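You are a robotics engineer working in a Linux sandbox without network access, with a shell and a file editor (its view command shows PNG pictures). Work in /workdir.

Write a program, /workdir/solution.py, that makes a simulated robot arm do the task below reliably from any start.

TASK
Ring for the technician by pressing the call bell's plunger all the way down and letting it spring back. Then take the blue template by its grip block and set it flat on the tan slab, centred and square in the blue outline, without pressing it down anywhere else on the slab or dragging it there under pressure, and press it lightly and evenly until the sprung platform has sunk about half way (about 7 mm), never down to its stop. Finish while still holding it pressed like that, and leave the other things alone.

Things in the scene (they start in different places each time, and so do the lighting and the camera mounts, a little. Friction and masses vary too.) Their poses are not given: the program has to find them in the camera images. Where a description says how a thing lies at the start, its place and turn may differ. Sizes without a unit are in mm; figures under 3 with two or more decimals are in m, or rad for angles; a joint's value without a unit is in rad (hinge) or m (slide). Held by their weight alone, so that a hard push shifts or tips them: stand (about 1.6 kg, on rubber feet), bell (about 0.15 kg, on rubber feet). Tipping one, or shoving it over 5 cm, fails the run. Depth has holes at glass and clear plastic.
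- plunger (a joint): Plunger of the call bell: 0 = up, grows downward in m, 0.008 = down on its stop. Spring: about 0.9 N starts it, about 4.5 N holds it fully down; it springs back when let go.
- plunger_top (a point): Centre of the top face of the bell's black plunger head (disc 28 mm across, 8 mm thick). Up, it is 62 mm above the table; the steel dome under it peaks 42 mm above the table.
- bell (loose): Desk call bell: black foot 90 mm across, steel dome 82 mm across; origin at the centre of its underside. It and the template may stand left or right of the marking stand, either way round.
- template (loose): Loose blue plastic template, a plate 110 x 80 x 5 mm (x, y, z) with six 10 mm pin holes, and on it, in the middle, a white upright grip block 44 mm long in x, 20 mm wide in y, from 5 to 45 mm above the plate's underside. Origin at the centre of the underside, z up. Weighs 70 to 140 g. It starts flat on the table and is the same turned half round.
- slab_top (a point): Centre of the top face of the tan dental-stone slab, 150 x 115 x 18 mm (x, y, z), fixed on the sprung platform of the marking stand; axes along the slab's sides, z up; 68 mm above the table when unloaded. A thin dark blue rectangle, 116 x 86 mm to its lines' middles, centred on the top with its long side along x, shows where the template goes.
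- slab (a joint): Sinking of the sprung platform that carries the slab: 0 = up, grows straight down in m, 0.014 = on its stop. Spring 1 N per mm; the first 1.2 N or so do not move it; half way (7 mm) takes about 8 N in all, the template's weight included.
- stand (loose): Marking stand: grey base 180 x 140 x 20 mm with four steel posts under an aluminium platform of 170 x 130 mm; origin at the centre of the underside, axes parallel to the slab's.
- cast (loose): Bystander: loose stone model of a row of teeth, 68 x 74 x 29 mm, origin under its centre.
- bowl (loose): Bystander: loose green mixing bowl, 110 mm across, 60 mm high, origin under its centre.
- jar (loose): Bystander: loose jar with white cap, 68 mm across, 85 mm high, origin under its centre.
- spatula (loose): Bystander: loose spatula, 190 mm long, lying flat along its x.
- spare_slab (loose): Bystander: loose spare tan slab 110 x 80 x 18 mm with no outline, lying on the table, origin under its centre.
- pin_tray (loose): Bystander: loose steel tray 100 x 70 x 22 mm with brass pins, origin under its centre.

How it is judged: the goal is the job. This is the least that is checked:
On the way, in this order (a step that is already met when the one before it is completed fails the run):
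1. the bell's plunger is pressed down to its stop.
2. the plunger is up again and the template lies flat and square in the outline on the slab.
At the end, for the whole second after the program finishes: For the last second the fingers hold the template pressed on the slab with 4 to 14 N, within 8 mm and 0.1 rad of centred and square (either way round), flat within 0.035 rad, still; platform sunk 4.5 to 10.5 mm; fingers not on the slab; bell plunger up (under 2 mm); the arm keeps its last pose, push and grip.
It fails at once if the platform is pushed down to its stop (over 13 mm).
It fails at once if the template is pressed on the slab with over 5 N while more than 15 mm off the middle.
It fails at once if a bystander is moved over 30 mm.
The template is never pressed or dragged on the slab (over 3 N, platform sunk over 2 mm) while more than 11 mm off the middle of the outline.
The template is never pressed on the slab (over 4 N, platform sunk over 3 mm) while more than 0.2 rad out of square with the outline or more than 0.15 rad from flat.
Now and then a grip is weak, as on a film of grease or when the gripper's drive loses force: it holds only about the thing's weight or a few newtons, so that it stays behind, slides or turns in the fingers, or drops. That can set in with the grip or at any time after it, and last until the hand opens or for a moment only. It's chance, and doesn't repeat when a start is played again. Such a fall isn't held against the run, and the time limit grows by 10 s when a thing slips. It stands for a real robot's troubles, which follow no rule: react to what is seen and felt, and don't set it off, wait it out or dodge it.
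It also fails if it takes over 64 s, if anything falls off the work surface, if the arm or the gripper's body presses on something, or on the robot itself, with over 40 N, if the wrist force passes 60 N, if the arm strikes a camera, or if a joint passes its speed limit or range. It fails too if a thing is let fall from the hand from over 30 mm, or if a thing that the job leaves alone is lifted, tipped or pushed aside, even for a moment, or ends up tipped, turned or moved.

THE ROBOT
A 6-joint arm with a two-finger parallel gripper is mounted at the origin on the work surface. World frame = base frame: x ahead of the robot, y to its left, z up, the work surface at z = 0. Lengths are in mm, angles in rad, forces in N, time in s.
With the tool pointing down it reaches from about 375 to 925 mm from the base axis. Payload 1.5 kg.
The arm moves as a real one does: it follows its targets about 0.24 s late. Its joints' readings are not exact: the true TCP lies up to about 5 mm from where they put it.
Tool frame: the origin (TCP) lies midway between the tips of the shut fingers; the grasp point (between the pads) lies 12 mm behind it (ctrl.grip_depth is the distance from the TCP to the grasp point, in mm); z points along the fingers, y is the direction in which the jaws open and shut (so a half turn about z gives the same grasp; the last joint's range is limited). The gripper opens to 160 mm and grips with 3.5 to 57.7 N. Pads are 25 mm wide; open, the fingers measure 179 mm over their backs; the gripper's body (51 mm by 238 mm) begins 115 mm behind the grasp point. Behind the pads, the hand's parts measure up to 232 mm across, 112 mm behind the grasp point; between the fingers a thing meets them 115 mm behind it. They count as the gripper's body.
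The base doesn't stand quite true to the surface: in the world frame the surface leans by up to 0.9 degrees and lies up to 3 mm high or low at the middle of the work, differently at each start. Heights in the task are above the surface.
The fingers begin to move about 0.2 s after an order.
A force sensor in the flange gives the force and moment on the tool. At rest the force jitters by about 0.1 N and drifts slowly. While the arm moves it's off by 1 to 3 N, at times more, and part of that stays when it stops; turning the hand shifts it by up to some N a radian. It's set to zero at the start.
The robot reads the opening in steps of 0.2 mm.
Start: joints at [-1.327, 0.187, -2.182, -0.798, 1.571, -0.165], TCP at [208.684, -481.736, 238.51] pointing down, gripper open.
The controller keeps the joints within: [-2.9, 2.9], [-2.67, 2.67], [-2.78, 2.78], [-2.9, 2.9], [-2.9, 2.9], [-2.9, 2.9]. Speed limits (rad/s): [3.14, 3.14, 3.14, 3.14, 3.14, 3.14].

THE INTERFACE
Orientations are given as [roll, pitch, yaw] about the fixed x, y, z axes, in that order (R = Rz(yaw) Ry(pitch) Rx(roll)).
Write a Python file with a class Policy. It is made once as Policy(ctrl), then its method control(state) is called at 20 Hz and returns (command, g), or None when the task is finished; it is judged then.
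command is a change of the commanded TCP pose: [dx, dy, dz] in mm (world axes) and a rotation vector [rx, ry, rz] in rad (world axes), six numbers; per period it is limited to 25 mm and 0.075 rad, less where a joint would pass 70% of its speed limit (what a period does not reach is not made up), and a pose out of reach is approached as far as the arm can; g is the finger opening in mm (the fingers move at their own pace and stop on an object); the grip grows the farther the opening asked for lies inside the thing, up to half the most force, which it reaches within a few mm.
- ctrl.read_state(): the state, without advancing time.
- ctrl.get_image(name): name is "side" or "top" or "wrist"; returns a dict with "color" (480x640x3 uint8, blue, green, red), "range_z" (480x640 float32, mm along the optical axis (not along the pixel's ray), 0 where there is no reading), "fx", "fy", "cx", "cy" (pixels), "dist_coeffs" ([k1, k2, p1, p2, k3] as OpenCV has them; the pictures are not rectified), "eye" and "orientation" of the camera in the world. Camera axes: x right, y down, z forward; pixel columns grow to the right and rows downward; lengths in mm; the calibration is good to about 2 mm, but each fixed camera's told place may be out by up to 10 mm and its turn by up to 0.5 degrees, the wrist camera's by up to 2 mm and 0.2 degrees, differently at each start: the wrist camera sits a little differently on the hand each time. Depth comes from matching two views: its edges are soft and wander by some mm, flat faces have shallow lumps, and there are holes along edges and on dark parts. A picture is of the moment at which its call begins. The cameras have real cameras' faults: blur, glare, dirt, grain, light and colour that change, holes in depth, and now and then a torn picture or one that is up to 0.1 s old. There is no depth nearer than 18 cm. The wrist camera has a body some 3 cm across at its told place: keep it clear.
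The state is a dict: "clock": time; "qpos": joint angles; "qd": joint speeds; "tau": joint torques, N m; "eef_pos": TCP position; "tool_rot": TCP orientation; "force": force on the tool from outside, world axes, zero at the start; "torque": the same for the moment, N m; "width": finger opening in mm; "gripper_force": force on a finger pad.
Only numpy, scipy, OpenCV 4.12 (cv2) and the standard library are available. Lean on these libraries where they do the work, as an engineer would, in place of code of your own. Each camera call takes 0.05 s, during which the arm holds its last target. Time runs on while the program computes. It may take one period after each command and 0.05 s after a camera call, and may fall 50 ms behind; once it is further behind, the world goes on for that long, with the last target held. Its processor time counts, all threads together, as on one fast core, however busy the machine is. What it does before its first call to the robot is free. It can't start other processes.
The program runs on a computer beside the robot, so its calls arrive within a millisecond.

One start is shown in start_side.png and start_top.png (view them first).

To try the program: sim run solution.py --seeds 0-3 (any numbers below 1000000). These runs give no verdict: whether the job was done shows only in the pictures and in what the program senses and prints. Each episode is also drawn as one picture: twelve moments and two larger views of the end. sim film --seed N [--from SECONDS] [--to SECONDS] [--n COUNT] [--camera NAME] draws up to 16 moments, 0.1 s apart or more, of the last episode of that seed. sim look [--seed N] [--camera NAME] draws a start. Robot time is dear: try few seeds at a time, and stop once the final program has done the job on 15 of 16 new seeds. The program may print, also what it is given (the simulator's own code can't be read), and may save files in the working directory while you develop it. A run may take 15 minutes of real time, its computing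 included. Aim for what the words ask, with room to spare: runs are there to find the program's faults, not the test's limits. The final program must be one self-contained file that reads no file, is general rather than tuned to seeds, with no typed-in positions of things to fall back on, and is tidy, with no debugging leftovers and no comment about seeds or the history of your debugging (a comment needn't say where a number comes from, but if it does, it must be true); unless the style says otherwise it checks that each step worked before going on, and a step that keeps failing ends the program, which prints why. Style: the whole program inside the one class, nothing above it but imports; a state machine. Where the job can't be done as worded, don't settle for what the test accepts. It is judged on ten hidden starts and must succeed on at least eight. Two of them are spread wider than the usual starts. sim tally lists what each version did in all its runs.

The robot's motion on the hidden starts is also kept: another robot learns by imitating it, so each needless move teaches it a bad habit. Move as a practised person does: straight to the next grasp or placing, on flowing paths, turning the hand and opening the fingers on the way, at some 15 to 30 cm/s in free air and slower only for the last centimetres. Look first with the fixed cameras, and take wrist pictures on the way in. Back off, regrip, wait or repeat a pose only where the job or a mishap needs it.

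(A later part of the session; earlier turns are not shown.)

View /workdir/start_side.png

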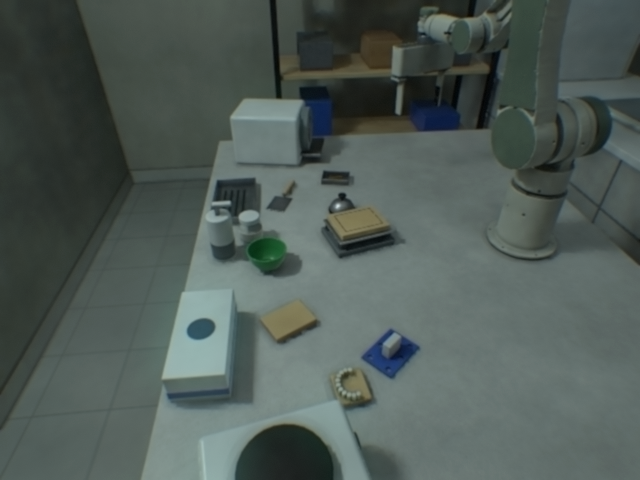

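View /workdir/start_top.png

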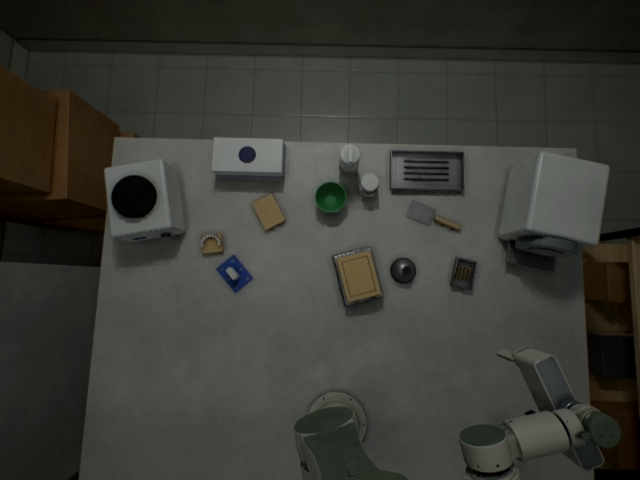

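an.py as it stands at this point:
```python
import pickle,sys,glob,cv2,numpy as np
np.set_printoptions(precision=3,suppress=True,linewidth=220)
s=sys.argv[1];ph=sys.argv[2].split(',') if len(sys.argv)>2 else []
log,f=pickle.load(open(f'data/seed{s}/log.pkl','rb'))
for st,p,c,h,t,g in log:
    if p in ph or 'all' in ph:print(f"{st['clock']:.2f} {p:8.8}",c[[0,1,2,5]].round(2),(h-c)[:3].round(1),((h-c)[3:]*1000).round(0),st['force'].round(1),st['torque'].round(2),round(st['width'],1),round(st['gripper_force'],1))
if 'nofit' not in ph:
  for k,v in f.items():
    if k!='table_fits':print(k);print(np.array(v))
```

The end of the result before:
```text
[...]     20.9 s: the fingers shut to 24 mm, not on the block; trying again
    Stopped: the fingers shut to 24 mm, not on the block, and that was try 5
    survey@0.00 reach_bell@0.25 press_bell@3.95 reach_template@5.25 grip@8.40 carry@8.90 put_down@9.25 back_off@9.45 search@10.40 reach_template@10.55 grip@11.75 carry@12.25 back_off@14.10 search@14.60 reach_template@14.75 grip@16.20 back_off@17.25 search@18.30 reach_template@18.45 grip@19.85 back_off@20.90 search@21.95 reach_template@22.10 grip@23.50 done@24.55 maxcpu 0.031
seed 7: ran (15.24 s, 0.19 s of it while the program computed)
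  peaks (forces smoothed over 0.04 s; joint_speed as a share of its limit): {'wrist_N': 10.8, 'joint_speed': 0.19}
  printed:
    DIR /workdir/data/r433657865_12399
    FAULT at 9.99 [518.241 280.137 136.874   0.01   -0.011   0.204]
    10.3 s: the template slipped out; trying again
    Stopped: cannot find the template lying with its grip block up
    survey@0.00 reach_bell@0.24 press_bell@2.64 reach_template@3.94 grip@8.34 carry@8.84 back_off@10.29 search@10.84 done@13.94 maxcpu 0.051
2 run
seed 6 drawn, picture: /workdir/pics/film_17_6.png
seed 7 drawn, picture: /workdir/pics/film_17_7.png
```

```bash
cd /workdir; cat > m2.py <<'E'
import pickle,sys,glob,cv2,numpy as np
rows=[]
for s in sys.argv[1:]:
    fs=[pickle.load(open(f,'rb')) for f in sorted(glob.glob(f'data/seed{s}/i*.pkl'))]
    c=[i for i,f in enumerate(fs) if f[3]=='search' and f[0]=='wrist']
    sel=[fs[c[0]],fs[c[-1]],fs[-1]]
    rows.append(np.hstack([f[2]['color'] for f in sel]))
    for f in fs:
        if f[3] in('search','reach_template') and f[1]['clock']>9 and f[1]['clock']<17:print(s,round(f[1]['clock'],2),f[3],f[4]['template'].round(2),f[4]['hand'].round(2))
cv2.imwrite('pics/a.png',np.vstack(rows))
E
python3 m2.py 5 6 7 | grep -v '^7'; python3 an.py 5 carry,back_off,nofit | awk '$1>11.7&&$1<13.3' | cut -c1-150;python3 an.py 6 carry,put_down,back_off,search,nofit | awk '$1>8.7&&$1<10.6'| cut -c1-150
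```

View /workdir/pics/a.png

View /workdir/pics/film_17_6.png

```text
5 9.93 search [ 5.0541e+02 -2.4621e+02 -2.4900e+00  1.0000e-02 -0.0000e+00  1.2500e+00] [ 505.14 -245.95  131.77    0.     -0.      1.25]
5 10.03 search [ 5.0541e+02 -2.4621e+02 -2.4900e+00  1.0000e-02 -0.0000e+00  1.2500e+00] [ 505.18 -245.92  139.51   -0.     -0.      1.25]
5 10.18 reach_template [ 5.0559e+02 -2.4588e+02 -2.2200e+00  1.0000e-02 -0.0000e+00  1.2400e+00] [ 505.25 -245.93  144.85   -0.     -0.      1.25]
5 10.32 reach_template [ 5.0536e+02 -2.4648e+02 -2.2200e+00  1.0000e-02 -0.0000e+00  1.2500e+00] [ 505.91 -246.36  142.19   -0.     -0.      1.25]
5 10.47 reach_template [ 5.0541e+02 -2.4644e+02 -2.2200e+00  1.0000e-02 -0.0000e+00  1.2500e+00] [ 505.91 -246.56  127.01    0.      0.      1.25]
5 10.62 reach_template [ 5.0546e+02 -2.4640e+02 -2.2200e+00  1.0000e-02 -0.0000e+00  1.2500e+00] [ 506.42 -246.64  102.46    0.      0.      1.25]
5 10.78 reach_template [ 5.0551e+02 -2.4630e+02 -2.3000e+00  1.0000e-02 -0.0000e+00  1.2500e+00] [ 5.0602e+02 -2.4641e+02  7.3000e+01  1.0000e-02  0.0000e+00  1.2500e+00]
5 10.93 reach_template [ 5.0546e+02 -2.4621e+02 -2.3900e+00  1.0000e-02 -0.0000e+00  1.2500e+00] [ 5.0523e+02 -2.4577e+02  4.6700e+01  1.0000e-02  0.0000e+00  1.2500e+00]
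5 13.28 search [ 5.0550e+02 -2.4616e+02 -2.4200e+00  1.0000e-02 -0.0000e+00  1.2400e+00] [ 528.3  -172.55  141.16    0.     -0.      0.71]
5 13.38 search [ 5.0550e+02 -2.4616e+02 -2.4200e+00  1.0000e-02 -0.0000e+00  1.2400e+00] [ 527.39 -177.42  144.7     0.     -0.      0.7 ]
5 13.53 reach_template [ 5.2445e+02 -1.9744e+02 -1.5300e+00  1.0000e-02 -0.0000e+00  9.6000e-01] [ 526.22 -180.93  146.82    0.     -0.      0.7 ]
5 13.68 reach_template [ 5.2422e+02 -1.9757e+02 -1.4900e+00  1.0000e-02  0.0000e+00  9.6000e-01] [ 525.67 -185.16  144.8     0.     -0.      0.72]
5 13.82 reach_template [ 5.2431e+02 -1.9760e+02 -1.5200e+00  1.0000e-02  0.0000e+00  9.6000e-01] [ 525.71 -192.53  133.77    0.     -0.      0.78]
5 13.97 reach_template [ 5.2440e+02 -1.9757e+02 -1.5500e+00  1.0000e-02  0.0000e+00  9.6000e-01] [ 526.37 -197.29  112.33    0.     -0.      0.88]
5 14.12 reach_template [ 5.2442e+02 -1.9755e+02 -1.5900e+00  1.0000e-02  0.0000e+00  9.6000e-01] [ 5.2552e+02 -1.9880e+02  8.1960e+01  1.0000e-02  0.0000e+00  9.3000e-01]
5 14.28 reach_template [ 5.2440e+02 -1.9753e+02 -1.6200e+00  1.0000e-02  0.0000e+00  9.6000e-01] [ 5.2498e+02 -1.9882e+02  5.4330e+01  1.0000e-02  0.0000e+00  9.5000e-01]
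5 14.43 reach_template [ 5.2444e+02 -1.9728e+02 -1.8100e+00  1.0000e-02 -0.0000e+00  9.6000e-01] [ 5.2420e+02 -1.9838e+02  3.2490e+01  1.0000e-02  0.0000e+00  9.6000e-01]
6 10.4 search [ 4.8842e+02 -1.9640e+02  5.9200e+00 -0.0000e+00  1.0000e-02  1.3600e+00] [ 487.13 -195.94  141.17   -0.      0.      1.36]
6 10.5 search [ 4.8842e+02 -1.9640e+02  5.9200e+00 -0.0000e+00  1.0000e-02  1.3600e+00] [ 487.2  -195.95  148.41   -0.      0.      1.36]
6 10.65 reach_template [ 4.9004e+02 -1.9694e+02  5.9600e+00 -0.0000e+00  1.0000e-02  1.3600e+00] [ 487.58 -196.26  153.48   -0.      0.      1.36]
6 10.8 reach_template [ 4.8958e+02 -1.9709e+02  5.9500e+00 -0.0000e+00  1.0000e-02  1.3600e+00] [ 488.52 -196.86  150.57   -0.     -0.      1.36]
6 10.95 reach_template [ 4.8961e+02 -1.9698e+02  5.9500e+00 -0.0000e+00  1.0000e-02  1.3600e+00] [ 488.96 -197.62  135.45   -0.      0.      1.36]
6 11.1 reach_template [ 4.8963e+02 -1.9687e+02  5.9400e+00 -0.0000e+00  1.0000e-02  1.3600e+00] [ 489.9  -198.27  110.86   -0.      0.      1.36]
6 11.25 reach_template [ 4.8965e+02 -1.9685e+02  5.9300e+00 -0.0000e+00  1.0000e-02  1.3600e+00] [ 4.8993e+02 -1.9814e+02  8.1350e+01 -0.0000e+00  1.0000e-02  1.3500e+00]
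6 11.4 reach_template [ 4.8966e+02 -1.9683e+02  5.9200e+00 -0.0000e+00  1.0000e-02  1.3600e+00] [ 4.8944e+02 -1.9775e+02  5.5150e+01  0.0000e+00  1.0000e-02  1.3500e+00]
6 14.6 search [ 4.8978e+02 -1.9680e+02  5.8800e+00 -0.0000e+00  1.0000e-02  1.3600e+00] [ 6.0920e+02  4.9430e+01  1.4628e+02 -0.0000e+00  0.0000e+00  3.0000e-02]
6 14.7 search [ 4.8978e+02 -1.9680e+02  5.8800e+00 -0.0000e+00  1.0000e-02  1.3600e+00] [ 6.0756e+02  4.4830e+01  1.5073e+02 -0.0000e+00  0.0000e+00  2.0000e-02]
6 14.85 reach_template [ 6.1042e+02  2.0370e+01  3.9830e+01  9.0000e-01 -1.3000e-01 -1.8000e-01] [ 6.0607e+02  4.1330e+01  1.5357e+02  0.0000e+00 -0.0000e+00  2.0000e-02]
6 15.0 reach_template [ 6.1023e+02  2.1560e+01  4.1490e+01  9.1000e-01 -1.3000e-01 -1.8000e-01] [ 6.0492e+02  3.6970e+01  1.5253e+02  2.0000e-02 -0.0000e+00  1.0000e-02]
6 15.15 reach_template [ 6.1026e+02  2.1490e+01  4.1330e+01  9.1000e-01 -1.3000e-01 -1.8000e-01] [ 6.0500e+02  2.5460e+01  1.5034e+02  7.0000e-02 -1.0000e-02 -1.0000e-02]
6 15.3 reach_template [ 6.1028e+02  2.1420e+01  4.1170e+01  9.1000e-01 -1.4000e-01 -1.9000e-01] [ 6.0421e+02  7.4000e+00  1.4409e+02  1.7000e-01 -2.0000e-02 -5.0000e-02]
6 15.45 reach_template [ 6.1025e+02  2.1240e+01  4.0960e+01  9.1000e-01 -1.3000e-01 -1.9000e-01] [ 6.0442e+02 -1.0750e+01  1.3113e+02  2.8000e-01 -4.0000e-02 -1.0000e-01]
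6 15.6 reach_template [ 6.1023e+02  2.1050e+01  4.0740e+01  9.1000e-01 -1.3000e-01 -1.9000e-01] [ 6.0329e+02 -1.7920e+01  1.1057e+02  4.0000e-01 -5.0000e-02 -1.5000e-01]
6 15.75 reach_template [ 6.1023e+02  2.0200e+01  3.9780e+01  9.1000e-01 -1.3000e-01 -1.9000e-01] [ 6.0463e+02 -1.5750e+01  9.0560e+01  4.6000e-01 -6.0000e-02 -1.8000e-01]
6 15.9 reach_template [ 6.1008e+02  1.9550e+01  3.8820e+01  9.1000e-01 -1.3000e-01 -1.8000e-01] [ 6.0619e+02 -1.0110e+01  7.3360e+01  4.8000e-01 -7.0000e-02 -1.8000e-01]
6 16.05 reach_template [ 6.0996e+02  1.8220e+01  3.6970e+01  9.1000e-01 -1.3000e-01 -1.8000e-01] [ 6.0766e+02 -3.8000e+00  6.1550e+01  4.9000e-01 -7.0000e-02 -1.9000e-01]
11.78 carry    [ 505.49 -246.23   12.08    1.24] [ 0.4 -0.3 -5.3] [-1. -1.  0.] [-0.7 -3.5  2.1] [-0.09  0.28  0.15] 19.8 28.8
11.88 carry    [ 505.49 -246.23   16.58    1.24] [ 0.5 -0.4 -9.8] [-1. -1.  0.] [-0.8 -3.8  3.3] [-0.05  0.37  0.15] 19.8 28.8
11.93 carry    [ 505.49 -246.23   31.58    1.24] [  0.3  -0.2 -24.7] [-0. -1. -0.] [-0.8 -3.1  3.8] [-0.04  0.4   0.16] 19.8 28.8
12.03 carry    [ 505.49 -246.23   40.58    1.24] [ -0.7   0.3 -33.1] [ 2.  2. -0.] [-0.7 -3.8 -2.5] [-0.22  0.08  0.17] 19.8 28.8
12.07 carry    [ 505.6  -245.87   64.57    1.24] [ -0.9   0.1 -51.1] [ 2.  3. -0.] [ 0.2 -3.6 -2.1] [-0.25 -0.03  0.17] 19.8 28.8
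12.18 carry    [ 506.18 -243.98   76.38    1.24] [ -2.   -1.6 -57.3] [ 3.  4. -0.] [-0.6 -4.2 -2.8] [-0.21  0.09  0.17] 19.8 28.8
12.22 carry    [ 508.63 -236.11   94.97    1.18] [ -3.6  -9.9 -61.3] [ 2.  3. 68.] [ 1.3 -4.  -0. ] [-0.26 -0.11  0.16] 19.8 28.8
12.32 carry    [ 510.41 -230.37  102.33    1.13] [ -6.3 -15.3 -59.2] [  3.   5. 114.] [-2.1 -3.7 -2.9] [-0.25  0.15  0.19] 19.8 28.8
12.38 carry    [ 513.86 -219.3   111.13    1.06] [ -7.3 -26.5 -46.1] [ -1.  -1. 170.] [ 1.3 -4.7  0.4] [-0.27 -0.11  0.18] 19.8 28.8
12.47 carry    [ 517.44 -207.81  117.95    0.99] [-10.5 -35.1 -42.9] [ -1.   0. 218.] [-0.6 -4.1 -1.6] [-0.28  0.11  0.15] 19.8 28.8
12.53 carry    [ 521.59 -194.54  122.38    0.91] [-11.3 -41.9 -29.2] [ -4.  -4. 237.] [ 0.4 -4.3 -0.3] [-0.21 -0.04  0.18] 20.0 11.1
12.62 carry    [ 525.61 -181.62  125.58    0.84] [-14.2 -48.9 -25.7] [ -3.  -3. 267.] [-1.1 -5.7 -1.3] [-0.36  0.12  0.17] 20.0 9.0
12.68 carry    [ 529.84 -168.31  128.44    0.77] [-14.2 -49.3 -16.8] [ -3.   0. 261.] [ 0.  -3.3 -0.5] [-0.17 -0.01  0.19] 20.0 9.0
12.78 back_off [ 533.76 -155.88  130.87    0.7 ] [-15.9 -53.8 -15. ] [ -2.   3. 287.] [-0.9 -5.3  0.8] [-0.31  0.11  0.16] 14.9 0.0
12.82 back_off [ 533.04 -158.32  132.45    0.7 ] [-12.2 -42.4 -12.6] [  0.   1. 246.] [ 0.2 -2.5 -0.1] [-0.12 -0.01  0.17] 10.4 0.0
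12.88 back_off [ 531.95 -161.99  134.82    0.7 ] [ -8.9 -31.7 -11.9] [ -0.  -0. 199.] [-1.  -4.6 -0.6] [-0.32  0.07  0.16] 8.9 0.0
12.93 back_off [ 530.53 -166.79  137.93    0.7 ] [ -5.  -18.1 -12.6] [  2.  -2. 149.] [-0.5 -4.6 -0.3] [-0.28  0.05  0.15] 8.2 0.0
12.97 back_off [ 529.32 -170.85  140.55    0.7 ] [ -1.2  -4.7 -13. ] [  5.  -4. 109.] [-0.7 -1.5 -0.6] [ 0.   -0.01  0.15] 8.2 0.0
13.03 back_off [ 528.3  -174.32  142.79    0.7 ] [  1.1   4.3 -13.1] [ 6. -5. 77.] [-1.2 -1.7 -0.7] [-0.07  0.01  0.15] 12.5 0.0
13.07 back_off [ 527.45 -177.17  144.64    0.7 ] [  2.3   9.8 -12.9] [ 7. -5. 53.] [-0.1 -2.3 -0.1] [-0.11 -0.01  0.15] 20.7 0.0
13.12 back_off [ 526.79 -179.41  146.08    0.7 ] [  2.3  12.7 -12.4] [ 7. -4. 36.] [-1.1 -2.2 -1.5] [-0.14  0.04  0.17] 30.1 0.0
13.18 back_off [ 526.3  -181.04  147.14    0.7 ] [  2.3  13.1 -11.1] [ 6. -3. 24.] [-1.2 -3.4 -1.2] [-0.19  0.07  0.15] 40.0 0.0
13.22 back_off [ 526.   -182.05  147.8     0.7 ] [ 2.5 12.3 -9.1] [ 5. -3. 17.] [-1.  -2.4 -0.7] [-0.13  0.05  0.15] 49.4 0.0
8.90 carry    [ 488.52 -196.38   20.42    1.36] [ 0.3 -0.2 -5.4] [-1. -1.  0.] [-5.2 -4.   3.5] [ 0.04  0.47 -0.23] 19.8 28.8
9.00 carry    [ 488.52 -196.38   24.92    1.36] [ 0.3 -0.2 -9.9] [-1. -1.  0.] [-5.1 -3.3  4.1] [ 0.07  0.5  -0.22] 19.8 28.8
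9.05 carry    [ 488.52 -196.38   39.92    1.36] [ -0.   -0.  -25.1] [ 0.  0. -0.] [-3.7 -4.6  1. ] [-0.16  0.   -0.21] 20.0 7.1
9.15 carry    [ 488.52 -196.38   48.92    1.36] [ -0.6   0.2 -33. ] [ 1.  2. -0.] [-5.  -4.3 -1.5] [-0.13  0.09 -0.23] 20.0 4.0
9.20 put_down [ 488.55 -196.14   66.91    1.36] [ -0.4  -0.1 -44.8] [ 2.  2. -0.] [-4.1 -5.  -0.4] [-0.13  0.07 -0.22] 20.0 4.0
9.30 put_down [ 488.46 -196.18   62.41    1.36] [ -0.8   0.1 -34.6] [ 2.  4. -1.] [-4.7 -4.4 -1.6] [-0.08  0.23 -0.22] 20.0 4.0
9.35 put_down [ 488.13 -196.42   51.78    1.36] [ 0.5 -0.2 -9.9] [ 0.  1. -2.] [-3.  -4.1 -0.3] [-0.1   0.05 -0.22] 20.0 4.0
9.45 back_off [ 487.99 -196.51   51.03    1.36] [ 1.2 -0.5 -1.5] [-2. -1. -2.] [-5.3 -4.5  0. ] [-0.14  0.22 -0.23] 17.4 0.0
9.50 back_off [ 487.99 -196.51   54.03    1.36] [ 2.9 -1.   1.8] [-5. -6. -2.] [-3.5 -4.8  1.5] [-0.1   0.06 -0.23] 11.3 0.0
9.55 back_off [ 487.99 -196.51   58.53    1.36] [ 3.5 -1.8  0.2] [-7. -8. -2.] [-4.3 -4.7  2.9] [-0.18  0.1  -0.21] 9.2 0.0
9.60 back_off [ 487.99 -196.51   64.53    1.36] [ 2.7 -1.2 -7.2] [-5. -5. -1.] [-3.  -4.8  0.8] [-0.14  0.02 -0.21] 8.4 0.0
9.65 back_off [ 487.99 -196.51   72.03    1.36] [  0.4  -0.1 -17.4] [-1.  2. -1.] [-4.3 -3.9 -1.2] [-0.1   0.15 -0.21] 8.2 0.0
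9.70 back_off [ 487.99 -196.51   81.03    1.36] [ -1.    0.5 -27.6] [ 1.  7. -1.] [-4.  -4.7 -1.3] [-0.13  0.1  -0.21] 12.5 0.0
9.75 back_off [ 487.99 -196.51   91.35    1.36] [ -1.7   0.9 -37.2] [ 2. 10. -1.] [-4.3 -5.1 -1.5] [-0.14  0.09 -0.21] 20.7 0.0
9.80 back_off [ 487.99 -196.51  100.85    1.36] [ -2.1   1.1 -44. ] [ 3. 12. -0.] [-4.  -4.6 -1.3] [-0.11  0.12 -0.22] 30.1 0.0
9.85 back_off [ 487.99 -196.51  109.59    1.36] [ -1.9   1.  -47.6] [ 3. 12. -0.] [-4.6 -4.2 -1.7] [-0.12  0.11 -0.21] 40.0 0.0
9.90 back_off [ 487.99 -196.51  117.59    1.36] [ -1.4   0.7 -48.6] [ 2. 11. -0.] [-4.1 -3.6 -0.5] [-0.13  0.08 -0.21] 49.4 0.0
9.95 back_off [ 487.99 -196.51  124.83    1.36] [ -1.3   0.7 -48. ] [ 2. 10. -0.] [-4.2 -5.  -1.1] [-0.14  0.11 -0.21] 53.7 0.0
10.00 back_off [ 487.99 -196.51  131.33    1.36] [ -1.4   0.8 -46.3] [ 2.  9. -0.] [-4.6 -4.2 -1. ] [-0.1   0.14 -0.21] 55.2 0.0
10.05 back_off [ 487.99 -196.51  137.07    1.36] [ -1.2   0.7 -43.4] [1. 8. 0.] [-4.1 -4.3  0.4] [-0.11  0.11 -0.21] 55.7 0.0
10.10 back_off [ 487.99 -196.51  142.07    1.36] [ -0.9   0.5 -39.8] [1. 7. 0.] [-4.4 -4.5  0.6] [-0.13  0.12 -0.24] 55.9 0.0
10.15 back_off [ 487.99 -196.51  146.31    1.36] [ -0.7   0.4 -35.9] [0. 6. 0.] [-3.6 -4.6  0.6] [-0.13  0.11 -0.21] 55.9 0.0
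10.20 back_off [ 487.99 -196.51  149.8     1.36] [ -0.6   0.4 -31.9] [-0.  5.  0.] [-4.  -5.1  0.2] [-0.14  0.11 -0.22] 55.9 0.0
10.25 back_off [ 487.99 -196.51  152.55    1.36] [ -0.6   0.4 -27.7] [-0.  4.  0.] [-4.1 -4.7  0.2] [-0.11  0.12 -0.21] 55.9 0.0
10.30 back_off [ 487.99 -196.51  154.54    1.36] [ -0.7   0.5 -23.6] [-0.  3.  0.] [-3.9 -4.9  0.2] [-0.12  0.12 -0.22] 55.9 0.0
10.35 back_off [ 487.99 -196.51  155.79    1.36] [ -0.8   0.5 -19.4] [-0.  2.  0.] [-4.7 -4.2 -0.3] [-0.13  0.12 -0.22] 55.9 0.0
10.40 search   [ 487.99 -196.51  155.91    1.36] [ -0.9   0.6 -10.7] [-0.  1.  0.] [-4.9 -4.6  0.3] [-0.13  0.13 -0.23] 55.9 0.0
```

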